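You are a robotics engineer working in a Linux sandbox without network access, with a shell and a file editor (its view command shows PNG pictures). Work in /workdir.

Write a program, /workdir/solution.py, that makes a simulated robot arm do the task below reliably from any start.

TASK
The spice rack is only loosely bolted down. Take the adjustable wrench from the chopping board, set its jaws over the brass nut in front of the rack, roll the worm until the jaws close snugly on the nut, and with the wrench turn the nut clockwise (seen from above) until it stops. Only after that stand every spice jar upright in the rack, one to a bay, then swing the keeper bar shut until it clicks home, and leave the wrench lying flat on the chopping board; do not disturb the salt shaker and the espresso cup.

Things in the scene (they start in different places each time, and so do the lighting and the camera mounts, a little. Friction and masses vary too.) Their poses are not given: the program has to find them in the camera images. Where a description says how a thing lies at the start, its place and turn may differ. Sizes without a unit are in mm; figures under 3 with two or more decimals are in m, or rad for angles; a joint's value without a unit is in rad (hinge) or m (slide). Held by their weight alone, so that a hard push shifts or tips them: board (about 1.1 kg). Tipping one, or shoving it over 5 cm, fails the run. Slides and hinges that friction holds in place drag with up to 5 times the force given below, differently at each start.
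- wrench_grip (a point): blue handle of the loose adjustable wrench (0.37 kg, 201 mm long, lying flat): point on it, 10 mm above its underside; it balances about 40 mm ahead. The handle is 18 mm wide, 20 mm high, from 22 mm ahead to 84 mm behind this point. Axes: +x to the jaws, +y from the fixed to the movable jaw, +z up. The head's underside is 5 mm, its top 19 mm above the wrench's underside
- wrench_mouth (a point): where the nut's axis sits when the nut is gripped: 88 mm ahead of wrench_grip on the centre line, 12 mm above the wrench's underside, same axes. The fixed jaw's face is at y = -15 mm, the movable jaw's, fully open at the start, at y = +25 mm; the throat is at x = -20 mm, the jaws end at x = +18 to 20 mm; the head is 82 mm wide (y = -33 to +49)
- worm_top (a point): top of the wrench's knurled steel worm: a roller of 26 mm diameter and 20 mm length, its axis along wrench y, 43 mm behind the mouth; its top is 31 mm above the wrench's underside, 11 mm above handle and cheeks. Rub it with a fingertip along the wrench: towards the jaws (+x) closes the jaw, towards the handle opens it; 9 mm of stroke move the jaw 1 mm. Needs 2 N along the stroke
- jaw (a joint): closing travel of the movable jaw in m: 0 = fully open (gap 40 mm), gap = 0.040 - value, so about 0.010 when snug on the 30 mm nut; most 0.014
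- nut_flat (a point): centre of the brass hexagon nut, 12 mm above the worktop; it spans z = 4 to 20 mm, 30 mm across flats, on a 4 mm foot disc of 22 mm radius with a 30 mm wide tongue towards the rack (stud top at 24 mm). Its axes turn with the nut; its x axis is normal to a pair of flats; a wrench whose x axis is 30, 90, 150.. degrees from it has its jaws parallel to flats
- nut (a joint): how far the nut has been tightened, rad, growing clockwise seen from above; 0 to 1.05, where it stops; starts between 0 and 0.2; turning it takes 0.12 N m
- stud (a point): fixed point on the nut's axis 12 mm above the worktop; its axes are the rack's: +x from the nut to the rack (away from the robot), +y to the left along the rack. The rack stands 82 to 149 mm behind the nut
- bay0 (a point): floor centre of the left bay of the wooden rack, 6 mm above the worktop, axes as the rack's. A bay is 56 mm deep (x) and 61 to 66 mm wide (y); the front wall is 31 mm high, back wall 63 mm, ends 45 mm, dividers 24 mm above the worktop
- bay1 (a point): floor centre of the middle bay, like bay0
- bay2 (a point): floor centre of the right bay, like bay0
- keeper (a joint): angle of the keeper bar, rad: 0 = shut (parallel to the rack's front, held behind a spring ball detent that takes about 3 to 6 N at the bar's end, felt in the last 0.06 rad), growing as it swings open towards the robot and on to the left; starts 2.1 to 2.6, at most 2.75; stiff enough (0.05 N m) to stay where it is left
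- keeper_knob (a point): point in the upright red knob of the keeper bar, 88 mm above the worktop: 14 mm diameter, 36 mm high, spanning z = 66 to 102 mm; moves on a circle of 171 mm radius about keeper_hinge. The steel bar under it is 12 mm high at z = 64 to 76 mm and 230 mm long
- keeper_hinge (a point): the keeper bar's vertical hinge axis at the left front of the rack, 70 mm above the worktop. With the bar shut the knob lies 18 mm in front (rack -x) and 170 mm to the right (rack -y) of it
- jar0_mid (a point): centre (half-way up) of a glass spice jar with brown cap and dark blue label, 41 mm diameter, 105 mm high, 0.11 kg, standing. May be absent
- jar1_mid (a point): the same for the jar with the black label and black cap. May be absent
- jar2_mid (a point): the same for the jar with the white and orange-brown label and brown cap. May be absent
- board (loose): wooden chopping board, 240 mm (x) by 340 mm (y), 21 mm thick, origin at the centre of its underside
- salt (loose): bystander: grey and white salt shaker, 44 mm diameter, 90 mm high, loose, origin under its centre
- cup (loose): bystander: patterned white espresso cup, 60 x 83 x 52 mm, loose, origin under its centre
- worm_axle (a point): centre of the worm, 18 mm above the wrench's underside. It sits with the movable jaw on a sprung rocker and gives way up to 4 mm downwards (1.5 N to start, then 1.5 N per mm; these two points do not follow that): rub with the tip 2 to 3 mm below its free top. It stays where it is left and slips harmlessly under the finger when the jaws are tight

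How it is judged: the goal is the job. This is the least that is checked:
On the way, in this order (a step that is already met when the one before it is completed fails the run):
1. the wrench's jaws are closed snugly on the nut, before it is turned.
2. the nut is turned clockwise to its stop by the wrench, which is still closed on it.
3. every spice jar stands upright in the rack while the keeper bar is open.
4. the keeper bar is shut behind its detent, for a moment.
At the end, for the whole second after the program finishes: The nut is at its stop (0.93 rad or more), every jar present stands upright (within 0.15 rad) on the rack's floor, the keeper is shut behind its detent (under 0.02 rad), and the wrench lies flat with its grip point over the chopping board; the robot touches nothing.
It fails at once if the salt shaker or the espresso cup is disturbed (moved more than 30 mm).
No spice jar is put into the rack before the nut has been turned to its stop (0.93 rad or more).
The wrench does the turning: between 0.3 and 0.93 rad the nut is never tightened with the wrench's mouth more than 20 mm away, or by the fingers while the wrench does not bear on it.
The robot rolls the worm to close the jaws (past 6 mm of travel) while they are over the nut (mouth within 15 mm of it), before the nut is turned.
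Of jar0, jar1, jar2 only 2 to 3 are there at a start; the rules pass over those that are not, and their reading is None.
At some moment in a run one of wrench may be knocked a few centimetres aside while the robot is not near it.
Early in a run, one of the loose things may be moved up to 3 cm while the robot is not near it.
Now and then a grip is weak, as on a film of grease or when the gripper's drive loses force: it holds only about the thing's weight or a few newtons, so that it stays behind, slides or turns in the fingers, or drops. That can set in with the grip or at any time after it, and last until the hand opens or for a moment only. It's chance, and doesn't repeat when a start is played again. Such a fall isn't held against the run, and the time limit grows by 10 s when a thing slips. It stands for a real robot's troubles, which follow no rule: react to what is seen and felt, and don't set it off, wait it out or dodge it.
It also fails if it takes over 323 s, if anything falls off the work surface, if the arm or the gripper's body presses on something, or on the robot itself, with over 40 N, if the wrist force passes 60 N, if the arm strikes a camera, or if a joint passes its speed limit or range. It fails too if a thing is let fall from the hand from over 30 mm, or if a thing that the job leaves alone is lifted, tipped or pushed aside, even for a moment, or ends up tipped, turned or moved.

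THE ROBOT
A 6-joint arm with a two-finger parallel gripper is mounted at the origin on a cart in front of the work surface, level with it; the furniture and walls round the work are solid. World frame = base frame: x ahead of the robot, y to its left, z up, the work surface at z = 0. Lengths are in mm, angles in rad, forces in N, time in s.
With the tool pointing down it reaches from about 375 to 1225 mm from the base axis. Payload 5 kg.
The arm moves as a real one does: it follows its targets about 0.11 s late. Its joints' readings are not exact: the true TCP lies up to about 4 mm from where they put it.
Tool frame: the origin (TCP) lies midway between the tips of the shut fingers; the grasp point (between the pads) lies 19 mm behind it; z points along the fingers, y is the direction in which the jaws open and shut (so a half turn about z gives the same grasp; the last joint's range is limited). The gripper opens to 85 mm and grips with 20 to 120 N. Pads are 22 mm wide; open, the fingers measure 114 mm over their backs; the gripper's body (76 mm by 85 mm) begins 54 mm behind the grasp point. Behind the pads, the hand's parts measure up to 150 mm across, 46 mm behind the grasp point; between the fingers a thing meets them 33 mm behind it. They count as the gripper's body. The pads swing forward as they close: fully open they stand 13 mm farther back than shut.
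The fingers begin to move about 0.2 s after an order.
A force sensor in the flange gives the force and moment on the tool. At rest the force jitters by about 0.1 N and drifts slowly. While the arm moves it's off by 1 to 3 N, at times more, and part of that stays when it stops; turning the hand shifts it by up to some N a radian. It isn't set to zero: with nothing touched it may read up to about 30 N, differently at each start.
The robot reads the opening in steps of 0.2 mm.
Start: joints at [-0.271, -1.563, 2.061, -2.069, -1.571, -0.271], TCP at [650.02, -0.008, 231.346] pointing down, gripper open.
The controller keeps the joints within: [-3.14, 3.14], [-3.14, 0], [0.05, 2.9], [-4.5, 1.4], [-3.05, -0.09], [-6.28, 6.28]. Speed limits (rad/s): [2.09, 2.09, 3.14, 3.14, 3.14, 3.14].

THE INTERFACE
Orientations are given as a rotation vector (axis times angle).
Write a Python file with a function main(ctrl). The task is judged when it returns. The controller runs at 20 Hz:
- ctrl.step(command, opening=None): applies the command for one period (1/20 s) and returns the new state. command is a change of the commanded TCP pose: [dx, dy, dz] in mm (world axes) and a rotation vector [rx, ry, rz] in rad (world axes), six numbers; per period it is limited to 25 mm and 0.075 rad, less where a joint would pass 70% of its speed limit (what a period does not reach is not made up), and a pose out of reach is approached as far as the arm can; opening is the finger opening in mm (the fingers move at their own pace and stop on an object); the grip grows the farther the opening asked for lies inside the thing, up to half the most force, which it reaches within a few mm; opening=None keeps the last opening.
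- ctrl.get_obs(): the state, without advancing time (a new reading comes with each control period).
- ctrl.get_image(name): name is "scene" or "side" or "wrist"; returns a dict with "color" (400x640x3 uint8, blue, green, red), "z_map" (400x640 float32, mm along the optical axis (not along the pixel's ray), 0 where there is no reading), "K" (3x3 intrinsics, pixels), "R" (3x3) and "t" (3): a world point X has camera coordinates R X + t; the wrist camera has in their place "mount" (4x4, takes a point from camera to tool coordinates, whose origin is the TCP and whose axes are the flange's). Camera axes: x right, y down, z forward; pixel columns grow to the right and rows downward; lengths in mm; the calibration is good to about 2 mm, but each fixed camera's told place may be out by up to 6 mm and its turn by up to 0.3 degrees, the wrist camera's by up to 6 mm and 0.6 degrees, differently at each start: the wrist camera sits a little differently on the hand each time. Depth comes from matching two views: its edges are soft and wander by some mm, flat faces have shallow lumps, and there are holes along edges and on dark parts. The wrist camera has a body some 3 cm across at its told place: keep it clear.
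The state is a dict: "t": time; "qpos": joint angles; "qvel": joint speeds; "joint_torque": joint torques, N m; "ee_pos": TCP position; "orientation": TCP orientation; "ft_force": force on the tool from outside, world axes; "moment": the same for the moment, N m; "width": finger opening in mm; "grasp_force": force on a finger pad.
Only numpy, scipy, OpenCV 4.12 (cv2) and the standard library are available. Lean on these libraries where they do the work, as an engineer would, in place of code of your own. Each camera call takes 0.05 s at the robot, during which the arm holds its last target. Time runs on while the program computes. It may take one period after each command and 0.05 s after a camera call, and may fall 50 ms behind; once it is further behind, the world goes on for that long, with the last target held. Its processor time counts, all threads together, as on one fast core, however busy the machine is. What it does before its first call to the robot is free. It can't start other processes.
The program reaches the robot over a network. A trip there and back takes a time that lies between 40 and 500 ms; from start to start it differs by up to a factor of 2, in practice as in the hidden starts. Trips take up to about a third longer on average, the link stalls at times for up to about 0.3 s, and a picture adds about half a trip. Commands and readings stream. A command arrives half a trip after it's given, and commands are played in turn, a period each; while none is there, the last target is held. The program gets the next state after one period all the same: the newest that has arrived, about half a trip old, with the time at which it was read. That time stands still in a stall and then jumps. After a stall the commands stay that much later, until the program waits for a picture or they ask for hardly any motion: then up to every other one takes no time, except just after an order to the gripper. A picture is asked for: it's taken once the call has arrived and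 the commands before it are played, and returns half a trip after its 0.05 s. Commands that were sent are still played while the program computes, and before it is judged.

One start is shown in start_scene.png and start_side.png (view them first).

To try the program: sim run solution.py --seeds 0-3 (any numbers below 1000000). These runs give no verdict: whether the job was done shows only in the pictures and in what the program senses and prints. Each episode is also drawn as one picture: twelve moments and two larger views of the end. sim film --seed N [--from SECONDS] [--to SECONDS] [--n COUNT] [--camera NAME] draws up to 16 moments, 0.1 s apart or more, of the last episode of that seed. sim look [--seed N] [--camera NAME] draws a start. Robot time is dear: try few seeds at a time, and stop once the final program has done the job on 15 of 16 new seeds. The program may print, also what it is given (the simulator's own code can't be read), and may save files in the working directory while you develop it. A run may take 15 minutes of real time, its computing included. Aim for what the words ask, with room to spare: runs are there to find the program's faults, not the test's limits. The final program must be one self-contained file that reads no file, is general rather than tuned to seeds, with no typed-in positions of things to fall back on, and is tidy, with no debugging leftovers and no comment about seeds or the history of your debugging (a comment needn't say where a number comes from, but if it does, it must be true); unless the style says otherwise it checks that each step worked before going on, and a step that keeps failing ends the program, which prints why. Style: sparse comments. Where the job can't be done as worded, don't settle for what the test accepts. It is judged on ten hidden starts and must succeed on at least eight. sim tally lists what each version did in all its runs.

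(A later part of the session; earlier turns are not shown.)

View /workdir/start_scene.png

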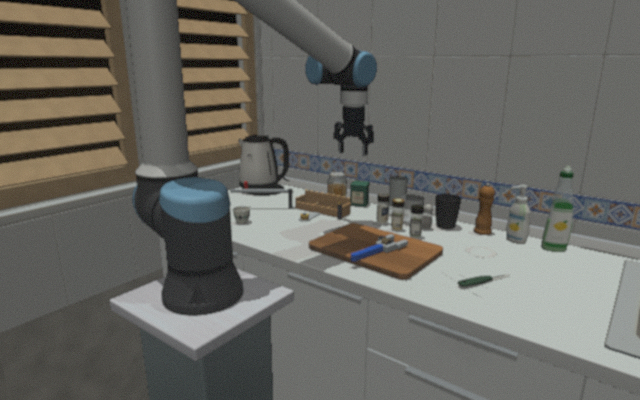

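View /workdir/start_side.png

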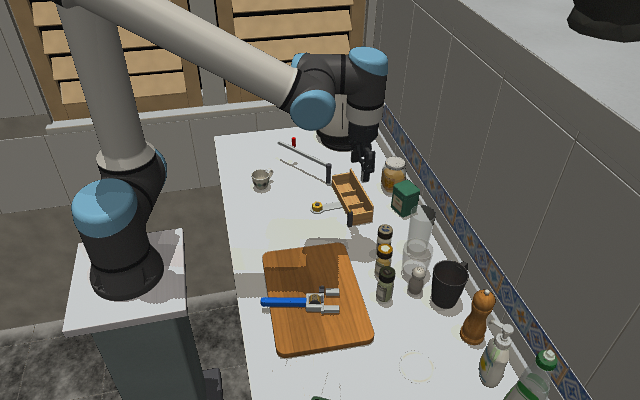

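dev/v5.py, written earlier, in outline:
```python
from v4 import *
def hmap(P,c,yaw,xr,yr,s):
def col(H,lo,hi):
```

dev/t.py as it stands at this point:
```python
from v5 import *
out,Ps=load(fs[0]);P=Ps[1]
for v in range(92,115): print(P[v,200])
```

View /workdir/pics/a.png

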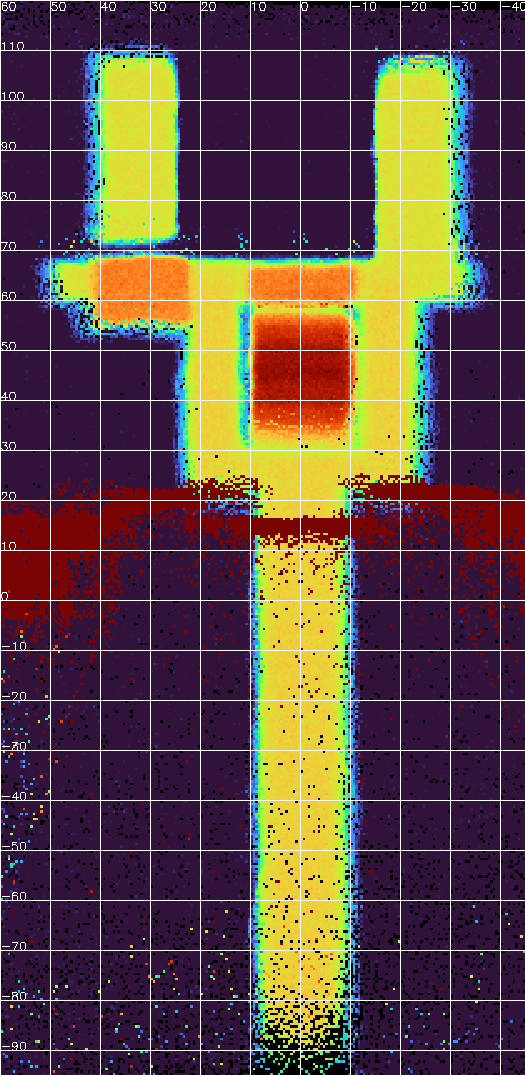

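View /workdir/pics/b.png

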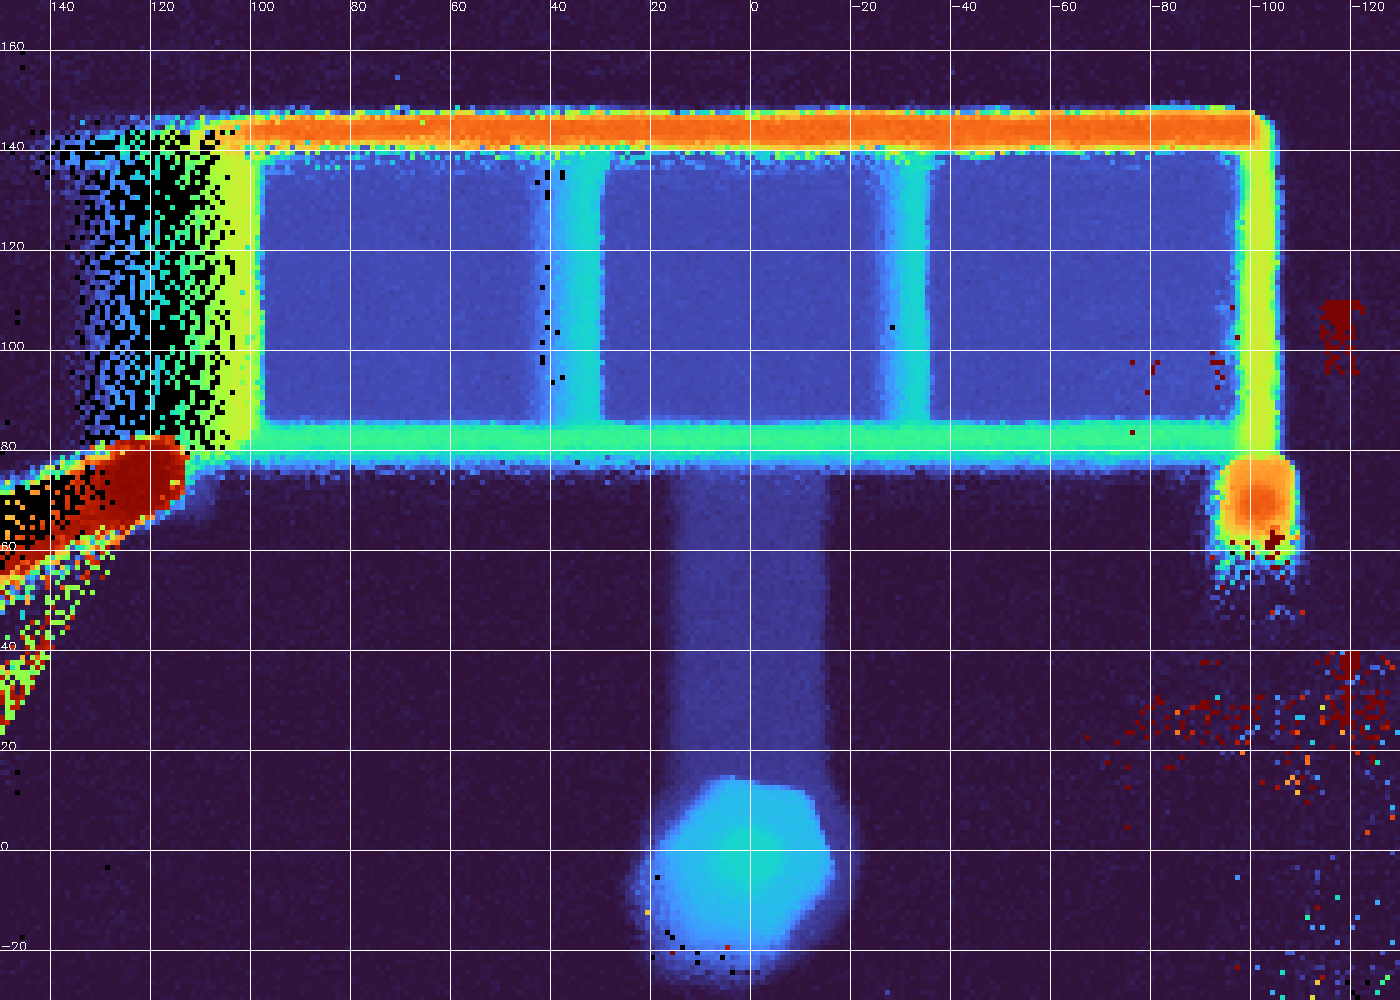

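```bash
cd /workdir; cat > dev/t.py <<'E'
from v5 import *
out,Ps=load(fs[2])
for i in (1,3):
    P=cloud(out[i][1],dict(orientation=[0,0,0],ee_pos=[0,0,0]))
    m=cv2.erode((np.nan_to_num(P[...,2],nan=-1)<3).astype('u1'),np.ones((3,3),'u1'))>0;Q=P[m];Q=Q[np.isfinite(Q[:,0])]
    for z in range(0,-90,-6):
        S=Q[(Q[:,2]<z)&(Q[:,2]>z-6)]
        if len(S)>20: print(i,z,np.percentile(abs(S[:,1]),[2,98]),np.percentile(S[:,0],[5,50,95]))
A=hmap(cloud(*out[0][1:]),np.array([0,0]),0,(200,1100),(-600,600),.2)
B=hmap(Ps[2],np.array([0,0]),0,(200,1100),(-600,600),.2)
I=cv2.resize(np.hstack([col(A,0,300),col(B,0,300)]),None,fx=3,fy=3,interpolation=0);cv2.imwrite('pics/a.png',I)
P=cloud(*out[0][1:]);m=(P[...,2]>350)&(P[...,0]>760)&(abs(P[...,1])<500)&(P[...,1]<-150)
for z in range(350,1000,50):
    S=P[m&(P[...,2]>z)&(P[...,2]<z+50)]
    if len(S):print(z,np.percentile(S[:,0],[1,50]))
P=Ps[2]
for lo in (120,150,180,210):
    S=P[(P[...,2]>lo)&(P[...,2]<lo+30)&(P[...,0]>745)];print(lo,len(S),S.min(0) if len(S) else '',S.max(0) if len(S) else '')
E
python3 dev/t.py
```

View /workdir/pics/a.png

```text
1 -6 [ 0.18 29.84] [-7.75 10.23 11.19]
1 -12 [ 0.3  30.95] [ 1.65  8.94 11.33]
1 -18 [ 0.29 46.58] [-6.    8.46 11.34]
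1 -24 [ 0.22 51.59] [-8.37 10.43 11.48]
1 -30 [ 0.18 63.58] [-14.73  10.67  11.45]
1 -36 [ 0.08 48.69] [-9.33  6.05 11.91]
1 -42 [ 1.8  47.67] [-8.39 11.06 13.62]
1 -48 [ 2.46 42.28] [-7.54 11.84 13.22]
1 -54 [ 3.41 40.43] [-7.65  7.74 12.64]
1 -60 [ 3.63 49.39] [-7.39 11.43 15.33]
1 -66 [ 4.13 50.3 ] [-2.03 11.8  17.24]
1 -72 [ 2.78 53.55] [ 1.94 11.6  17.41]
1 -78 [ 0.83 56.04] [ 7.38 12.04 17.49]
1 -84 [ 1.19 56.91] [10.92 13.88 17.74]
3 -6 [43.76 71.54] [-19.11  -3.58   6.41]
3 -12 [42.28 95.96] [-14.53   1.38   9.84]
3 -18 [42.04 74.88] [-10.15   3.92  11.1 ]
3 -24 [41.92 63.77] [-8.56  6.06 11.17]
3 -30 [41.79 75.31] [-7.88  6.36 11.48]
3 -36 [41.7  79.05] [-7.27  6.99 11.62]
3 -42 [41.55 78.59] [-2.    8.63 11.67]
3 -48 [24.18 79.3 ] [ 1.12  9.12 11.74]
3 -54 [13.97 76.55] [-1.56 11.44 13.79]
3 -60 [37.56 70.82] [-5.5   7.45 13.05]
3 -66 [16.1  71.39] [-4.83  4.66 13.03]
3 -72 [ 1.74 71.25] [ 6.78 11.36 17.4 ]
3 -78 [ 0.87 69.51] [ 8.8  11.61 17.63]
3 -84 [ 1.23 65.48] [10.85 16.67 17.7 ]
350 [894.63 899.84]
400 [895.3  900.35]
450 [894.46 899.87]
500 [896.18 900.62]
550 [867.57 897.87]
600 [803.33 814.44]
800 [760.12 765.09]
120 892 [ 776.4  -126.99  120.01] [820.73 -55.77 141.58]
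150 0  
180 0  
210 0
```

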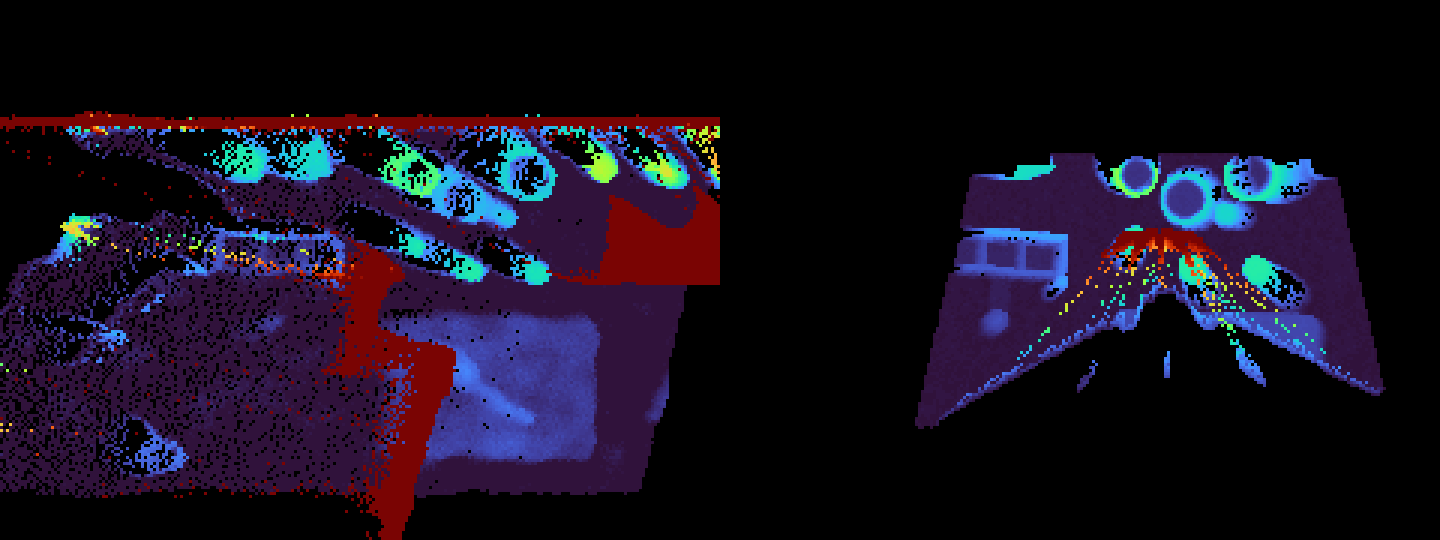

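```bash
cd /workdir; cat > solution.py <<'E'
"""Tighten the rack's nut with the wrench, rack the spice jars and shut the keeper.

Lengths are in mm, heights are above the worktop. A hand pose is (x, y, z, yaw, lean);
a frame is (x, y, heading).
"""
import cv2
import numpy as np
from scipy.optimize import least_squares
from scipy.spatial.transform import Rotation

DT = 0.05
BOARD_TOP = 20.5

PAD_HALF_WIDTH = 11.0
PAD_EDGE_TO_TIP = 4.4

# Wrench outline as (x0, x1, y0, y1) about its grip point.
WRENCH_BODY = [(-92, 30, -9, 9), (22, 68, -22, 22), (60, 68, -33, 49), (60, 106, -30, -15)]
WRENCH_JAW = [(72, 108, 25, 40), (55, 68, 22, 42)]
WRENCH_FLATS = [(-80, 28, -4, 4), (26, 52, 15, 19), (26, 64, -19, -15), (64, 102, -27, -18), (76, 104, 28, 31)]
WRENCH_TOP = 19.5
MOUTH, WORM, WORM_TOP = 88.0, 45.0, 31.0
CHEEKS, CHEEK_WIDTH = 37.0, 44.0
WRENCH_CARRY = 34.0
STROKE = 21.0

NUT_STOP = 1.05

# Rack layout about the nut.
BAYS = [(115.0, 66.0), (115.0, 0.0), (115.0, -66.0)]
BAY_FLOOR = 6.0
BACK_WALL = 146.0
HINGE = (74.0, 122.0)
KNOB_SHUT = (-18.0, -170.0)

JAR_RADIUS, JAR_HEIGHT = 20.5, 105.0
JAR_GRIP = 76.0
JAR_OPENING = 60.0


class Failure(Exception):
    pass


def wrap(angle, period=2 * np.pi):
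    return (angle + period / 2) % period - period / 2


def unit(angle):
    return np.array([np.cos(angle), np.sin(angle)])


def rot2(angle):
    c, s = unit(angle)
    return np.array([[c, -s], [s, c]])


def to_world(frame, point):
    return np.asarray(frame[:2]) + np.asarray(point, float) @ rot2(frame[2]).T


def to_local(frame, points):
    return (np.asarray(points)[..., :2] - frame[:2]) @ rot2(frame[2])


def attitude(pose):
    return Rotation.from_euler("xyz", [np.pi, pose[4], pose[3]])


def box_distance(xy, box):
    x0, x1, y0, y1 = box
    a = np.abs(xy[..., 0] - (x0 + x1) / 2) - (x1 - x0) / 2
    b = np.abs(xy[..., 1] - (y0 + y1) / 2) - (y1 - y0) / 2
    return np.hypot(np.maximum(a, 0), np.maximum(b, 0)) + np.minimum(np.maximum(a, b), 0)


def hexagon_distance(xy):
    return np.abs(xy @ unit(np.arange(3) * np.pi / 3)).max(-1) - 15


def blobs(mask, least):
    """Connected parts of a mask, largest first."""
    closed = cv2.morphologyEx(mask.astype(np.uint8), cv2.MORPH_CLOSE, np.ones((3, 3), np.uint8))
    count, labels, stats, _ = cv2.connectedComponentsWithStats(closed)
    order = 1 + np.argsort(-stats[1:, cv2.CC_STAT_AREA])
    return [(labels == i) & mask for i in order if stats[i, cv2.CC_STAT_AREA] >= least]


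def fit_plane(points, plane, tolerances):
    """Refine z = plane . (x, y, 1) on the points that lie near it."""
    rows = np.c_[points[:, :2], np.ones(len(points))]
    for tolerance in tolerances:
        near = np.abs(points[:, 2] - rows @ plane) < tolerance
        if near.sum() < 50:
            break
        plane = np.linalg.lstsq(rows[near], points[near, 2], rcond=None)[0]
    return plane


def camera_points(image):
    k, depth = image["K"], np.where(image["z_map"] > 0, image["z_map"], np.nan)
    v, u = np.indices(depth.shape, dtype=np.float32)
    return np.dstack([(u - k[0, 2]) / k[0, 0] * depth, (v - k[1, 2]) / k[1, 1] * depth, depth])


class View:
    """A picture with a world point for each pixel (NaN where there is none)."""

    def __init__(self, color, points, eye):
        self.points, self.eye = points, eye
        self.z = points[..., 2]
        self.hue, self.saturation, self.value = cv2.split(cv2.cvtColor(color, cv2.COLOR_BGR2HSV))

    def tinted(self, low, high, saturation):
        return ((self.hue - low) % 256 <= high - low) & (self.saturation > saturation) & (self.value > 20)

    def near(self, centre, radius):
        return np.hypot(self.points[..., 0] - centre[0], self.points[..., 1] - centre[1]) < radius

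    def outline(self, height, rise):
        """Points where `height` crosses zero, and the same sight lines `rise` mm higher."""
        found = []
        for a, b in ((np.s_[1:], np.s_[:-1]), (np.s_[:, 1:], np.s_[:, :-1])):
            edge = height[a] * height[b] < 0
            share = (height[a][edge] / (height[a][edge] - height[b][edge]))[:, None]
            found.append(self.points[a][edge] * (1 - share) + self.points[b][edge] * share)
        low = np.vstack(found)
        return np.stack([low, low + (self.eye - low) * (rise / (self.eye[2] - low[:, 2:]))])


def fingertip_error(image):
    """Error of the told camera place, from where it puts the tips of the shut fingers."""
    mount = image["mount"]
    points = camera_points(image) @ mount[:3, :3].T + mount[:3, 3]
    pads = np.all(np.abs(points - [PAD_HALF_WIDTH, 0, -5]) < [12, 20, 22], axis=2).astype(np.uint8)
    pads = cv2.morphologyEx(pads, cv2.MORPH_CLOSE, np.ones((3, 3), np.uint8))
    pads = cv2.morphologyEx(pads, cv2.MORPH_OPEN, np.ones((5, 5), np.uint8))
    rows = np.flatnonzero(pads.sum(1) > 20)
    if not len(rows):
        raise Failure("the wrist camera does not see the fingertips")
    row = rows[0]
    column = int(round(np.nonzero(pads[row + 2:row + 8])[1].mean()))
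    grey = image["color"].mean(2)

    def edge(profile, start, length):
        slope = np.abs(np.diff(profile[start:start + length]))
        weight = slope * (np.abs(np.arange(len(slope)) - slope.argmax()) <= 2)
        return start + 0.5 + np.average(np.arange(len(slope)), weights=weight + 1e-9)

    v = edge(grey[:, column - 12:column + 13].mean(1), row - 6, 12)
    row = int(round(v))
    across = grey[row + 3:row + 9].mean(0)
    u = (edge(across, column - 24, 14) + edge(across, column + 11, 14)) / 2
    face = np.nanmedian(points[row + 5:row + 30, column - 12:column + 13, 0])
    ray = mount[:3, :3] @ np.linalg.solve(image["K"], [u, v, 1])
    seen = mount[:3, 3] + ray * (face - mount[0, 3]) / ray[0]
    return seen - [PAD_HALF_WIDTH, 0, -PAD_EDGE_TO_TIP]


class Robot:
    def __init__(self, ctrl):
        self.ctrl = ctrl
        self.state = ctrl.get_obs()
        self.turn = Rotation.from_rotvec(self.state["orientation"])
        x_axis = self.turn.apply([1, 0, 0])
        self.pose = np.r_[self.state["ee_pos"], np.arctan2(x_axis[1], x_axis[0]), 0]
        self.worktop = 0.0
        self.mount_error = np.zeros(3)
        self.opening = None

    @property
    def force(self):
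        return np.asarray(self.state["ft_force"])

    def step(self, pose=None):
        pose = self.pose if pose is None else np.array(pose, float)
        turn = attitude(pose)
        command = np.r_[pose[:3] - self.pose[:3], (turn * self.turn.inv()).as_rotvec()]
        self.state = self.ctrl.step(command, self.opening)
        self.pose, self.turn = pose, turn

    def lag(self):
        return self.pose[:3] + [0, 0, self.worktop] - self.state["ee_pos"]

    def settle(self):
        for count in range(40):
            self.step()
            twist = (self.turn * Rotation.from_rotvec(self.state["orientation"]).inv()).magnitude()
            if count >= 2 and np.linalg.norm(self.lag()) < (0.1 if count < 14 else 0.8) and twist < 0.002 * (1 + count // 14):
                return
        raise Failure("the arm does not reach its target")

    def resting_force(self):
        self.settle()
        readings = []
        for _ in range(4):
            self.step()
            readings.append(self.force)
        return np.mean(readings, 0)

    def follow(self, path, periods, stop=None):
        """Run smoothly along path(0..1); False if stop() ended it early."""
        ramp = min(6, max(1, int(periods)))
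        speeds = np.convolve(np.ones(int(np.ceil(max(periods, ramp)))), np.ones(ramp))
        for share in np.cumsum(speeds) / speeds.sum():
            self.step(path(share))
            if stop and stop():
                return False
        return True

    def target(self, xy=None, z=None, yaw=None, lean=None):
        pose = self.pose.copy()
        for index, value in ((slice(0, 2), xy), (2, z), (3, yaw), (4, lean)):
            if value is not None:
                pose[index] = value
        return pose

    def move(self, xy=None, z=None, yaw=None, lean=None, speed=280.0, spin=1.1, stop=None):
        start = self.pose
        change = self.target(xy, z, yaw, lean) - start
        seconds = max(np.linalg.norm(change[:3]) / speed, np.linalg.norm(change[3:]) / spin)
        return self.follow(lambda share: start + change * share, seconds / DT, stop)

    def creep(self, path, length, stop, lead=0.7):
        """Feel along path(0..1), never over `lead` mm ahead of the last reading; True once stop()."""
        steps = int(np.ceil(length / (lead / 4)))
        for count in range(1, steps + 1):
            for _ in range(30):
                if stop():
                    return True
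                if np.linalg.norm(self.lag()) < lead:
                    break
                self.step()
            self.step(path(count / steps))
        self.settle()
        return stop()

    def creep_down(self, z, stop, lead=0.7):
        start = self.pose
        change = self.target(z=z) - start
        return self.creep(lambda share: start + change * share, abs(change[2]), stop, lead)

    def grip(self, opening):
        """Order an opening and wait until the fingers stand."""
        self.opening = opening
        history = []
        for count in range(60):
            self.step()
            now, width = self.state["t"], self.state["width"]
            history.append((now, width))
            steady = all(abs(w - width) < 0.3 for t, w in history if t > now - 0.2)
            if steady and count > 4 and (abs(width - opening) < 0.8 or now > history[0][0] + 0.9):
                break
        return width

    def push_guard(self, limit):
        rest = self.resting_force()
        return lambda: np.linalg.norm(self.force - rest) > limit

    def fixed_view(self, name):
        image = self.ctrl.get_image(name)
        return View(image["color"], (camera_points(image) - image["t"]) @ image["R"], -image["t"] @ image["R"])

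    def wrist_image(self):
        self.settle()
        return self.ctrl.get_image("wrist")

    def look(self, image=None):
        """Wrist view with the hand cut out, levelled on the worktop and the board."""
        image = image or self.wrist_image()
        mount, tcp = image["mount"], self.pose[:3]
        eye = mount[:3, 3] - self.mount_error
        tool = camera_points(image) @ mount[:3, :3].T + eye
        x, y, z = np.abs(tool[..., 0]), np.abs(tool[..., 1]), tool[..., 2]
        hand = (z < -50) | ((z < 0) & (x < 14) & (y > self.state["width"] / 2 - 1))
        tool[cv2.dilate(hand.astype(np.uint8), np.ones((9, 9), np.uint8)) > 0] = np.nan

        turn = self.turn.as_matrix()
        sample = tool[::4, ::4].reshape(-1, 3) @ turn.T + [0, 0, tcp[2]]
        sample = sample[np.abs(sample[:, 2] - BOARD_TOP / 2) < BOARD_TOP]
        sample[sample[:, 2] > BOARD_TOP / 2, 2] -= BOARD_TOP
        if len(sample) > 1500:
            a, b, height = fit_plane(sample, np.array([0, 0, np.median(sample[:, 2])]), (3, 2, 1.5, 1.2))
            turn = Rotation.from_rotvec([-b, a, 0]).as_matrix() @ turn
            self.worktop += height
            self.pose = self.pose - [0, 0, height, 0, 0]
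        return View(image["color"], tool @ turn.T + self.pose[:3], turn @ eye + self.pose[:3])


def find_rack(view):
    """The rack's frame at the nut, or None."""
    wall = view.points[np.abs(view.z - 62.5) < 3]
    for blob in blobs((view.z > 14) & (view.z < 28), 120):
        centre, radius = cv2.minEnclosingCircle(view.points[blob][:, :2].astype(np.float32))
        if not 13 < radius < 26 or view.tinted(10, 35, 70)[blob].mean() < 0.3:
            continue
        centre = np.array(centre)

        def on_wall(heading):
            return box_distance(to_local([*centre, heading], wall), (BACK_WALL - 6, BACK_WALL + 6, -100, 100)) < 0

        heading = max(np.arange(-1, 1, 0.02), key=lambda h: on_wall(h).sum())
        for _ in range(2):
            top = to_local([*centre, heading], wall[on_wall(heading)])
            if len(top) < 200 or np.ptp(top[:, 1]) < 120:
                break
            heading -= np.arctan(np.polyfit(top[:, 1], top[:, 0], 1)[0])
        else:
            return np.r_[centre, heading]
    return None


def fit_nut(view, centre):
    """The nut's frame; its heading is only known up to a sixth of a turn."""
    edge = view.outline(np.where(view.near(centre, 32), view.z - 12, np.nan), 8)
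    if edge.shape[1] < 100:
        raise Failure("the nut is not where it was seen")

    def misfit(frame):
        return hexagon_distance(to_local(frame, edge)).min(0) - frame[3]

    fits = [least_squares(misfit, [*centre, heading, 0], loss="soft_l1", f_scale=0.5, x_scale=[1, 1, 0.05, 1])
            for heading in (0, np.pi / 6)]
    return min(fits, key=lambda fit: fit.cost).x[:3]


def find_board(view):
    """Centre of the chopping board in a fixed camera's view, or None."""
    for blob in blobs(view.tinted(5, 25, 90) & (view.z > 8) & (view.z < 34), 1500):
        centre, size, _ = cv2.minAreaRect(view.points[blob][:, :2].astype(np.float32))
        if 190 < min(size) < 300 and 280 < max(size) < 400:
            return np.array(centre)
    return None


def find_handle(view):
    """Rough frame and underside height of the wrench, from its blue handle, or None."""
    blue = view.tinted(100, 122, 140) & (view.z > -5) & (view.z < 75)
    for blob in blobs(blue, 50):
        points = view.points[blob]
        centre = points[:, :2].mean(0)
        axis = np.linalg.eigh(np.cov(points[:, :2].T))[1][:, 1]
        frame = np.r_[centre, np.arctan2(axis[1], axis[0])]
        (back, right), (front, left) = np.percentile(to_local(frame, points), [1, 99], axis=0)
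        if not 45 < front - back < 140 or left - right > 35:
            continue
        top = np.percentile(points[:, 2], 75)
        raised = to_local(frame, view.points[(np.abs(view.z - top - 2) < 12) & ~blue])
        ahead = (box_distance(raised, (front, front + 45, -22, 22)) < 0).sum()
        behind = (box_distance(raised, (back - 45, back, -22, 22)) < 0).sum()
        if ahead >= behind:
            return np.r_[to_world(frame, (front - 22, 0)), frame[2]], top - WRENCH_TOP
        return np.r_[to_world(frame, (back + 22, 0)), wrap(frame[2] + np.pi)], top - WRENCH_TOP
    return None


class Wrench:
    """The wrench fitted to a wrist view: frame, jaw travel, height of its underside and tilt."""

    def __init__(self, view, frame, base, jaw, nut=None):
        state = np.r_[frame, jaw]
        plane = np.array([0, 0, base + WRENCH_TOP])
        region = box_distance(to_local(frame, view.points), (-100, 118, -42, 58)) < 0
        points = view.points[region]
        self.found = False
        for scale in (3.0, 0.6):
            local = to_local(state, points)
            flats = np.min([box_distance(local, box) for box in WRENCH_FLATS], 0) < 0
            plane = fit_plane(points[flats], plane, (9, 4, 2))
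            height = view.z - view.points[..., :2] @ plane[:2] - plane[2]
            edge = view.outline(np.where(region, height + 9, np.nan), 9)
            if nut is not None:
                edge = edge[:, hexagon_distance(to_local(nut, edge)).min(0) > 3]
            if edge.shape[1] < 250:
                return
            edge = edge[:, ::2]
            fit = least_squares(self.misfit, state, args=(edge,), loss="cauchy", f_scale=scale,
                                x_scale=[1, 1, 0.015, 1], max_nfev=20)
            state = fit.x
        self.frame, self.jaw = state[:3], state[3]
        self.base = plane @ [*to_world(state, (CHEEKS, 0)), 1] - WRENCH_TOP
        self.tilt = np.hypot(*plane[:2])
        self.match = np.mean(np.abs(fit.fun) < 2)
        self.found = self.match > 0.55 and np.mean(np.abs(height[region][flats]) < 3) > 0.7

    @staticmethod
    def misfit(state, edge):
        local = to_local(state, edge)
        parts = [box_distance(local, box) for box in WRENCH_BODY]
        parts += [box_distance(local + [0, state[3]], box) for box in WRENCH_JAW]
        return np.min(parts, axis=(0, 1))


def find_jars(view):
    """Centres (x, y, z) of the caps of upright jars."""
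    caps = []
    for blob in blobs((view.z > JAR_HEIGHT - 5) & (view.z < JAR_HEIGHT + BOARD_TOP + 4), 400):
        points = view.points[blob]
        top = np.median(points[:, 2])
        disc = points[np.abs(points[:, 2] - top) < 2.5]
        if len(disc) < 0.6 * len(points):
            continue
        centre = disc[:, :2].mean(0)
        reach = np.linalg.norm(disc[:, :2] - centre, axis=1)
        spread = np.sqrt(np.linalg.eigvalsh(np.cov(disc[:, :2].T)))
        if 8.3 < spread[0] and spread[1] < 11.8 and np.mean(reach < 10) > 0.1:
            caps.append(np.r_[centre, top])
    return caps


def find_knob(view):
    red = (view.tinted(0, 6, 150) | view.tinted(172, 179, 150)) & (view.z > 75) & (view.z < 110)
    for blob in blobs(red, 40):
        points = view.points[blob]
        return points[points[:, 2] > np.percentile(points[:, 2], 90) - 2, :2].mean(0)
    return None


def obstacle_points(view):
    """Raised points of a view, without the stray ones that trail from edges."""
    z = np.nan_to_num(view.z, nan=-100).astype(np.float32)
    solid = cv2.dilate(z, np.ones((3, 3), np.uint8)) - z < 12
    return view.points[::2, ::2][(solid & (z > 10))[::2, ::2]]


def hand_clearance(obstacles, pose, opening):
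    """Least gap between the obstacles and the hand as it comes in along its fingers."""
    tool = attitude(pose).inv().apply(obstacles - pose[:3])
    backs = opening / 2 + 15
    parts = [(0, (-13, 13, -backs, backs)), (28, (-20, 20, -backs - 18, backs + 18)),
             (60, (-40, 40, -72, 72)), (120, (-50, 92, -50, 50))]
    return min(np.hypot(np.maximum(box_distance(tool, box), 0), np.maximum(tool[:, 2] + start, 0)).min(initial=99)
               for start, box in parts)


def route_height(obstacles, route):
    """Lowest height of a carried jar's bottom that clears the obstacles along a route."""
    gap = np.full(len(obstacles), np.inf)
    for a, b in zip(route, route[1:]):
        share = np.clip((obstacles[:, :2] - a) @ (b - a) / max((b - a) @ (b - a), 1e-6), 0, 1)
        gap = np.minimum(gap, np.linalg.norm(obstacles[:, :2] - a - share[:, None] * (b - a), axis=1))
    under_jar = obstacles[gap < JAR_RADIUS + 6, 2].max(initial=0)
    under_hand = obstacles[gap < 65, 2].max(initial=0) - JAR_GRIP
    return max(under_jar, under_hand, 31) + 12


class Job:
    def __init__(self, ctrl):
        self.robot = Robot(ctrl)
        self.rack = self.nut = self.board = None
        self.jaw = 0.0

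    def say(self, text):
        print(f"{self.robot.state['t']:6.1f} s  {text}")

    def run(self):
        self.survey()
        wrench = self.close_jaws(self.set_wrench_on_nut())
        wrench = self.turn_nut(wrench)
        self.return_wrench(wrench)
        self.check_nut()
        self.rack_jars()
        self.shut_keeper()
        self.check_wrench_on_board()

    def nearest_yaw(self, yaw):
        return wrap(yaw)

    def locate_board(self):
        for name in ("side", "scene"):
            centre = find_board(self.robot.fixed_view(name))
            if centre is not None:
                self.board = centre
                return
        if self.board is None:
            raise Failure("the chopping board is not to be seen")

    def survey(self):
        robot = self.robot
        robot.opening = 0
        self.locate_board()
        start, errors = robot.pose[:2], []
        for shift in ((-50, 70), (-110, 70), (-50, 160), (0, 0)):
            robot.move(start + shift)
            robot.grip(0)
            image = robot.wrist_image()
            errors.append(fingertip_error(image))
            robot.mount_error = np.median(errors, 0)
            self.rack = find_rack(robot.look(image))
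            if self.rack is not None:
                break
        else:
            raise Failure("the nut and the rack are not to be seen")
        images, nuts = [], []
        for back in (40, 52):
            robot.move(to_world(self.rack, (-back, 0)), 60, self.rack[2])
            image = robot.wrist_image()
            errors.append(fingertip_error(image))
            robot.mount_error = np.median(errors, 0)
            nut = fit_nut(robot.look(image), self.rack[:2])
            nuts.append(np.r_[nut[:2], self.rack[2] - 0.1 + wrap(nut[2] - self.rack[2] + 0.1, np.pi / 3)])
        self.nut = np.mean(nuts, 0)
        self.rack[:2] = self.nut[:2]
        self.say(f"nut at {self.nut[:2].round(1)}, tightened {self.rack[2] - self.nut[2]:.2f} rad")

    def view_wrench(self, frame, base, on_nut=False):
        self.robot.move(to_world(frame, (24, 0)), base + 70, wrap(frame[2]))
        view = self.robot.look()
        return view, Wrench(view, frame, base, self.jaw, self.nut if on_nut else None)

    def locate_wrench(self):
        robot = self.robot
        robot.opening = 70
        for name in ("side", "scene", "side", "scene"):
            robot.move(z=max(robot.pose[2], 130))
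            rough = find_handle(robot.fixed_view(name)) or find_handle(robot.look())
            if rough is None:
                robot.move(self.board, 250, 0)
                continue
            robot.move(to_world(rough[0], (24, 0)), 130, wrap(rough[0][2]))
            rough = find_handle(robot.look()) or rough
            for _ in range(3):
                view, wrench = self.view_wrench(*rough)
                if wrench.found and np.linalg.norm(wrench.frame[:2] - rough[0][:2]) < 8:
                    return wrench
                rough = (wrench.frame, wrench.base) if wrench.found else find_handle(view)
                if rough is None:
                    break
        raise Failure("the wrench is not to be found")

    def held_wrench(self):
        """The wrench as it sits in the hand, or None if it has slipped."""
        view = self.robot.look()
        x, y, z, yaw, _ = self.robot.pose
        frame = np.r_[to_world([x, y, yaw], (-CHEEKS, 0)), yaw]
        wrench = Wrench(view, frame, z - 2, self.jaw)
        if wrench.found and wrench.tilt < 0.04 and abs(wrench.base - z + 2) < 3:
            return wrench
        self.say("the wrench has slipped")
        return None

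    def lift_wrench(self, wrench):
        robot = self.robot
        robot.opening = 70
        robot.move(to_world(wrench.frame, (CHEEKS, 0)), wrench.base + 42, wrap(wrench.frame[2]))
        robot.grip(70)
        guard = robot.push_guard(12)
        if robot.move(z=wrench.base + 2 + 25 * wrench.tilt, speed=60, stop=guard):
            robot.settle()
            if abs(robot.grip(CHEEK_WIDTH - 8) - CHEEK_WIDTH) < 4:
                robot.move(z=max(WRENCH_CARRY, wrench.base + 10) + 2, speed=50)
                return True
        self.say("the fingers missed the wrench")
        robot.grip(70)
        robot.move(z=wrench.base + 70)
        return False

    def let_wrench_go(self):
        """Set a slipped wrench down where it is."""
        robot = self.robot
        if robot.state["width"] > CHEEK_WIDTH - 4:
            rest = robot.resting_force()
            robot.creep_down(4, lambda: robot.force[2] - rest[2] > 6, lead=1.5)
        robot.grip(70)
        robot.move(z=robot.pose[2] + 70)

    def carry_wrench(self, frame):
        """Take the lifted wrench to above a frame, keeping in front of the rack; None if it slips."""
        robot = self.robot
        goal = to_world(frame, (CHEEKS, 0))
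        if self.held_wrench() is None:
            return None
        lane = [*self.nut[:2], self.rack[2]]
        here, there = to_local(lane, robot.pose), to_local(lane, goal)

        def lost():
            return robot.state["width"] < CHEEK_WIDTH - 4

        if here[1] < there[1] - 100:
            corner, yaw = (min(here[0], there[0]), here[1]), wrap(frame[2])
        else:
            corner, yaw = (here[0], there[1]), None
        if robot.move(to_world(lane, corner), yaw=yaw, speed=150, spin=0.7, stop=lost):
            robot.move(goal, yaw=wrap(frame[2]), speed=150, spin=0.7, stop=lost)
        return self.held_wrench()

    def place_held(self, held, frame, base):
        """Hand pose that brings the held wrench to a frame and height."""
        pose = self.robot.pose
        return to_world(frame, to_local(held.frame, pose)), base + pose[2] - held.base, pose[3] + wrap(frame[2] - held.frame[2])

    def mouth_frame(self, heading, ahead=0.0, aside=0.0):
        """Wrench frame that has the nut's axis at (ahead, aside) of the mouth."""
        return np.r_[to_world([*self.nut[:2], heading], (-MOUTH - ahead, -aside)), heading]

    def seated(self, wrench):
        if not wrench.found:
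            return False
        ahead, aside = to_local(wrench.frame, self.nut) - [MOUTH, 0]
        skew = wrap(wrench.frame[2] - self.nut[2] - np.pi / 6, np.pi / 3)
        return abs(ahead) < 6 and -2 < aside < 3 and abs(skew) < 0.06 and abs(wrench.base) < 2 and wrench.tilt < 0.04

    def set_wrench_on_nut(self):
        robot = self.robot
        for _ in range(5):
            heading = self.nut[2] + np.pi / 6
            if not self.lift_wrench(self.locate_wrench()):
                continue
            over = self.mouth_frame(heading, 0.5, 5)
            held = self.carry_wrench(over)
            if held is None:
                self.let_wrench_go()
                continue
            xy, z, yaw = self.place_held(held, over, 1.5)
            beside = self.place_held(held, self.mouth_frame(heading, 0.5, 0.7), 1.5)[0]
            robot.move(xy, yaw=yaw)
            guard = robot.push_guard(9)
            if robot.move(z=z, speed=15, stop=guard):
                robot.move(beside, speed=8, stop=guard)
                robot.creep_down(z - 1.2, guard)
            robot.grip(66)
            robot.move(z=60)
            wrench = self.view_wrench(self.mouth_frame(heading), 0, on_nut=True)[1]
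            if self.seated(wrench):
                self.say("the jaws are over the nut")
                return wrench
            self.say("the jaws are not seated on the nut")
        raise Failure("the wrench could not be set over the nut")

    def roll_worm(self, wrench, strokes, direction):
        robot = self.robot
        start, end = (to_world(wrench.frame, (WORM + side * direction * STROKE / 2, 0)) for side in (-1, 1))
        robot.grip(0)
        robot.move(to_world(wrench.frame, (WORM, 0)), WORM_TOP + 20, wrap(wrench.frame[2]))
        robot.move(z=WORM_TOP + 1.5, speed=80)
        rest = robot.resting_force()
        if not robot.creep_down(WORM_TOP - 6, lambda: robot.force[2] - rest[2] > 3.5):
            raise Failure("the fingertips do not feel the worm")
        pressed = (robot.resting_force()[2] - rest[2] - 1.5) / 1.5
        depth = robot.pose[2] + np.clip(pressed, 0, 4) - 2.6
        for _ in range(strokes):
            robot.move(z=depth + 6, speed=50)
            robot.move(start, speed=100)
            robot.move(z=depth, speed=40)
            robot.step()
            robot.move(end, speed=35)
            robot.step()
        robot.move(z=depth + 20, speed=100)
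        robot.opening = 70
        self.jaw = np.clip(self.jaw + direction * strokes * STROKE / 9, 0, 10)
        wrench = self.view_wrench(wrench.frame, 0, on_nut=True)[1]
        if not wrench.found:
            raise Failure("the wrench was lost from sight while its worm was rolled")
        self.jaw = wrench.jaw
        self.say(f"jaw travel {self.jaw:.1f} mm")
        return wrench

    def close_jaws(self, wrench):
        for _ in range(4):
            before = self.jaw
            wrench = self.roll_worm(wrench, int(np.ceil(max(10 - self.jaw, 0) * 9 / STROKE)) + 1, 1)
            if self.jaw > 9 and self.jaw - before < 0.5:
                return wrench
        raise Failure("the jaws do not close snugly on the nut")

    def swing(self, pivot, free, margin, limit):
        """Push what lies between the fingers round a pivot: `free` rad briskly, then by feel to its stop."""
        robot = self.robot
        sense = np.sign(margin)

        def arc(angle):
            start = robot.pose
            return lambda share: np.r_[pivot + rot2(angle * share) @ (start[:2] - pivot), start[2], start[3] + angle * share, 0]

        def resistance():
            outward = (robot.pose[:2] - pivot) / radius
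            return sense * (robot.force - rest)[:2] @ [outward[1], -outward[0]]

        radius = np.linalg.norm(robot.pose[:2] - pivot)
        rest = robot.resting_force()
        if sense * free > 0 and not robot.follow(arc(free), abs(free) * radius / 45 / DT, lambda: resistance() > 25):
            return False
        rest = robot.resting_force()
        stopped = robot.creep(arc(margin), abs(margin) * radius, lambda: resistance() > limit, lead=0.9)
        robot.follow(arc(-sense * 1.0 / radius), 3)
        return stopped

    def turn_nut(self, wrench):
        robot = self.robot
        goal = self.rack[2] - NUT_STOP + np.pi / 6
        for _ in range(3):
            robot.opening = 36
            robot.move(to_world(wrench.frame, (-40, 0)), 40, wrap(wrench.frame[2]))
            robot.grip(36)
            robot.move(z=4, speed=60)
            robot.settle()
            robot.grip(19.5)
            stopped = self.swing(self.nut[:2], wrap(goal - wrench.frame[2]) + 0.04, -0.3, 10)
            robot.grip(36)
            heading = robot.pose[3]
            robot.move(z=50)
            robot.opening = 70
            self.nut[2] = heading - np.pi / 6
            wrench = self.view_wrench(self.mouth_frame(heading), 0, on_nut=True)[1]
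            if not wrench.found:
                break
            self.say(f"wrench turned to {NUT_STOP + wrap(goal - wrench.frame[2]):.2f} rad, stop felt: {stopped}")
            if stopped and wrap(wrench.frame[2] - goal) < 0.05:
                return wrench
        raise Failure("the nut could not be turned to its stop")

    def return_wrench(self, wrench):
        self.locate_board()
        self.lay_wrench_on_board(self.roll_worm(wrench, 1, -1))

    def lay_wrench_on_board(self, wrench):
        robot = self.robot
        for _ in range(5):
            if self.lift_wrench(wrench):
                frame = np.r_[self.board, wrench.frame[2]]
                held = self.carry_wrench(frame)
                if held is None:
                    self.let_wrench_go()
                else:
                    z = self.place_held(held, frame, BOARD_TOP + 0.5)[1]
                    guard = robot.push_guard(9)
                    if robot.move(z=z + 1.5, speed=15, stop=guard):
                        robot.creep_down(z, guard)
                    robot.grip(70)
                    robot.move(z=z + 60)
                    wrench = self.view_wrench(frame, BOARD_TOP)[1]
                    if self.on_board(wrench):
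                        self.say("the wrench lies on the board")
                        return
            wrench = self.locate_wrench()
        raise Failure("the wrench could not be laid on the board")

    def on_board(self, wrench):
        return (wrench.found and wrench.tilt < 0.04 and abs(wrench.base - BOARD_TOP) < 3
                and np.linalg.norm(wrench.frame[:2] - self.board) < 85)

    def check_wrench_on_board(self):
        self.locate_board()
        wrench = self.locate_wrench()
        if not self.on_board(wrench):
            self.lay_wrench_on_board(wrench)
        self.robot.move(z=150)
        self.robot.settle()

    def check_nut(self):
        robot = self.robot
        robot.move(to_world(self.rack, (-45, 0)), 90, self.rack[2])
        robot.move(z=60)
        nut = fit_nut(robot.look(), self.nut[:2])
        angle = NUT_STOP + wrap(self.rack[2] - nut[2] - NUT_STOP, np.pi / 3)
        self.say(f"nut at {angle:.2f} rad")
        if angle < 0.95:
            raise Failure("the nut has come back from its stop")

    def survey_jars(self):
        """Caps of the upright jars, and everything that stands up, in and beside the rack."""
        robot = self.robot
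        robot.opening = 85
        robot.move(z=max(robot.pose[2], 170))
        caps, obstacles = [], []
        spots = [to_world(self.rack, (75, y)) for y in (-40, -280)]
        for spot in sorted(spots, key=lambda s: np.linalg.norm(s - robot.pose[:2])):
            robot.move(spot, 240, self.rack[2])
            view = robot.look()
            obstacles.append(obstacle_points(view))
            caps += [(np.linalg.norm(cap[:2] - view.eye[:2]), cap) for cap in find_jars(view)]
        jars = []
        for _, cap in sorted(caps, key=lambda item: item[0]):
            if all(np.linalg.norm(cap[:2] - other[:2]) > 25 for other in jars):
                jars.append(cap)
        return jars, np.vstack(obstacles)

    def bay_of(self, cap):
        for index, bay in enumerate(BAYS):
            if np.abs(to_local(self.rack, cap) - bay).max() < 17 and abs(cap[2] - JAR_HEIGHT - BAY_FLOOR) < 3:
                return index
        return None

    def rack_jars(self):
        total = 0
        for _ in range(9):
            jars, obstacles = self.survey_jars()
            total = max(total, len(jars), 2)
            filled = {self.bay_of(cap) for cap in jars} - {None}
            waiting = [cap for cap in jars if self.bay_of(cap) is None]
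            self.say(f"{len(filled)} of {total} jars in the rack")
            if len(filled) == total:
                return
            if not waiting:
                raise Failure("a jar is missing")
            free = [index for index in range(3) if index not in filled]
            bay = to_world(self.rack, BAYS[free[-(total - len(filled))]])
            self.move_jar(min(waiting, key=lambda cap: np.linalg.norm(cap[:2] - bay)), bay, obstacles)
        raise Failure("the jars could not all be stood in the rack")

    def held_jar(self):
        """Centre of the held jar's cap, or None if the jar has left the hand."""
        view = self.robot.look()
        pose = self.robot.pose
        points = view.points[view.near(pose, 26) & (view.z > pose[2] + 5)]
        if len(points) < 300 or self.robot.state["grasp_force"] < 1:
            return None
        top = np.percentile(points[:, 2], 70)
        return np.r_[points[np.abs(points[:, 2] - top) < 2.5, :2].mean(0), top]

    def move_jar(self, cap, bay, obstacles):
        robot = self.robot
        obstacles = obstacles[np.linalg.norm(obstacles[:, :2] - cap[:2], axis=1) > JAR_RADIUS + 7]
        around = obstacles[np.linalg.norm(obstacles[:, :2] - cap[:2], axis=1) < 130]
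        z = cap[2] - JAR_HEIGHT + JAR_GRIP
        across = self.rack[2] + np.pi / 2
        yaw = max(across + np.arange(-12, 4) * np.pi / 12,
                  key=lambda a: min(hand_clearance(around, np.r_[cap[:2], z, a, 0], JAR_OPENING), 18) - abs(a - across))
        routes = [[cap[:2], bay]] + [[cap[:2], to_world(self.rack, via), bay] for via in ((115, -140), (40, -170))]
        route = min(routes, key=lambda r: route_height(obstacles, r) + 3 * len(r))
        carry = route_height(obstacles, route) + JAR_GRIP

        robot.opening = JAR_OPENING
        robot.move(cap[:2] - 15 * unit(yaw), cap[2] + 60, yaw)
        close = [c for c in find_jars(robot.look()) if np.linalg.norm(c[:2] - cap[:2]) < 12]
        if not close:
            self.say("the jar is not where it was seen")
            return
        robot.move(close[0][:2], cap[2] + 12)
        if not robot.move(z=z, speed=70, stop=robot.push_guard(10)):
            robot.move(z=cap[2] + 60)
            return
        robot.settle()
        width = robot.grip(2 * JAR_RADIUS - 4)

        def lost():
            return robot.state["width"] < width - 1.5

        robot.move(z=carry, speed=100)
        held = self.held_jar()
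        if held is not None:
            robot.move(z=carry + max(carry + JAR_HEIGHT - JAR_GRIP - held[2], 0))
            turn = across if abs(wrap(across - yaw)) < np.pi / 2 + 0.1 else across - np.pi
            all(robot.move(point, yaw=turn, speed=130, spin=0.9, stop=lost) for point in route[1:])
            held = self.held_jar()
        if held is None:
            self.say("the jar has slipped")
        else:
            down = robot.pose[2] - (held[2] - JAR_HEIGHT - BAY_FLOOR)
            guard = robot.push_guard(6)
            if robot.move(z=down + 3, speed=35, stop=guard):
                robot.creep_down(down - 2, guard)
        robot.grip(JAR_OPENING - 4)
        robot.move(z=max(robot.pose[2] + 50, 170), speed=150)

    def locate_knob(self, angle):
        """The knob's place and the keeper's angle, looked for near an expected angle."""
        robot = self.robot
        hinge = to_world(self.rack, HINGE)
        shut = self.rack[2] + np.arctan2(KNOB_SHUT[1], KNOB_SHUT[0])
        for height in (220, 150):
            robot.move(hinge + (np.hypot(*KNOB_SHUT) + 25) * unit(shut - angle), height, shut - angle + np.pi)
            knob = find_knob(robot.look())
            if knob is None:
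                raise Failure("the keeper's knob is not to be seen")
            angle = wrap(shut - np.arctan2(*(knob - hinge)[::-1]) - 1.3) + 1.3
        return knob, angle

    def shut_keeper(self):
        robot = self.robot
        hinge = to_world(self.rack, HINGE)
        robot.move(z=220)
        robot.opening = 60
        knob, angle = self.locate_knob(2.35)
        for _ in range(3):
            self.say(f"keeper at {angle:.3f} rad, radius {np.linalg.norm(knob - hinge):.1f}")
            robot.opening = 26
            robot.move(knob, 118)
            robot.grip(26)
            robot.move(z=86, speed=60)
            robot.settle()
            robot.grip(16)
            stopped = self.swing(hinge, angle - 0.08, 0.16, 15)
            angle += self_yaw - robot.pose[3] if False else 0
            robot.grip(24)
            robot.move(z=150)
            robot.opening = 60
            shut = self.rack[2] + np.arctan2(KNOB_SHUT[1], KNOB_SHUT[0])
            knob, angle = self.locate_knob(shut + np.pi - robot.pose[3])
            self.say(f"keeper at {angle:.3f} rad, radius {np.linalg.norm(knob - hinge):.1f}")
            if stopped and angle < 0.02:
                return
        raise Failure("the keeper does not shut")


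def main(ctrl):
    job = Job(ctrl)
    try:
        job.run()
        job.say("done")
    except Failure as failure:
        job.say(f"stopped: {failure}")
E
cat > dev/wrap.py <<'E'

import pickle as _pk, time as _tm, traceback as _tb
_main=main
_rec=dict(log=[],img=[],views=[])
_look=Robot.look
def look2(self,image=None):
    image=image or self.wrist_image()
    _rec['views'].append(dict(image=image,t=self.state['t'],pose=self.pose.copy(),worktop=self.worktop,err=self.mount_error.copy(),state=dict(self.state)))
    return _look(self,image)
Robot.look=look2
_step=Robot.step
def step2(self,pose=None):
    _step(self,pose);s=self.state
    _rec['log'].append([s['t'],*self.pose,*(s['ee_pos']-[0,0,self.worktop]),*s['ft_force'],s['width'],s['grasp_force'],self.opening or 0])
Robot.step=step2
_wi=Wrench.__init__
def wi2(self,view,frame,base,jaw,nut=None):
    _wi(self,view,frame,base,jaw,nut)
    if hasattr(self,'frame'): print('      W',len(_rec['views'])-1,self.found,np.round(self.frame,3),'d',np.round(to_local(frame,self.frame),1),'jaw %.1f base %.1f tilt %.3f match %.2f'%(self.jaw,self.base,self.tilt,self.match), '' if nut is None else np.round(to_local(self.frame,nut)-[88,0],1))
    else: print('      W none',len(_rec['views'])-1)
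Wrench.__init__=wi2
def main(ctrl):
    g=ctrl.get_image
    class C:
        step=staticmethod(ctrl.step);get_obs=staticmethod(ctrl.get_obs)
        def get_image(s,n):
            im=g(n)
            if n!='wrist':_rec['img'].append((n,im))
            return im
    try:_main(C())
    except Exception: print(_tb.format_exc())
    name='/workdir/data/r_%d.pkl'%(_tm.time()*1000%1e8)
    _pk.dump(_rec,open(name,'wb'));print(name)
E
cat > dev/go.sh <<'E'
#!/bin/bash
cd /workdir; cat solution.py $2 dev/wrap.py > dev/cur.py; sim run dev/cur.py --seeds $1
E
chmod +x dev/go.sh; time dev/go.sh 2
```

```text
seed 2: ran (1.57 s)
  peaks (forces smoothed over 0.04 s; joint_speed as a share of its limit): {'wrist_N': 0.03, 'joint_speed': 0.0}
  printed:
    Traceback (most recent call last):
      File "/workdir/dev/cur.py", line 932, in main
        try:_main(C())
            ~~~~~^^^^^
      File "/workdir/dev/cur.py", line 899, in main
        job.run()
        ~~~~~~~^^
      File "/workdir/dev/cur.py", line 457, in run
        self.survey()
        ~~~~~~~~~~~^^
      File "/workdir/dev/cur.py", line 481, in survey
        self.locate_board()
        ~~~~~~~~~~~~~~~~~^^
      File "/workdir/dev/cur.py", line 471, in locate_board
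        centre = find_board(self.robot.fixed_view(name))
      File "/workdir/dev/cur.py", line 329, in find_board
        for blob in blobs(view.tinted(5, 25, 90) & (view.z > 8) & (view.z < 34), 1500):
                          ~~~~~~~~~~~^^^^^^^^^^^
      File "/workdir/dev/cur.py", line 115, in tinted
        return ((self.hue - low) % 256 <= high - low) & (self.saturation > saturation) & (self.value > 20)
                ~~~~~~~~~~~~~~~~~^~~~~
    OverflowError: Python integer 256 out of bounds for uint8
    
    /workdir/data/r_19231256.pkl
1 run

real	0m11.387s
user	0m0.068s
sys	0m0.019s
```

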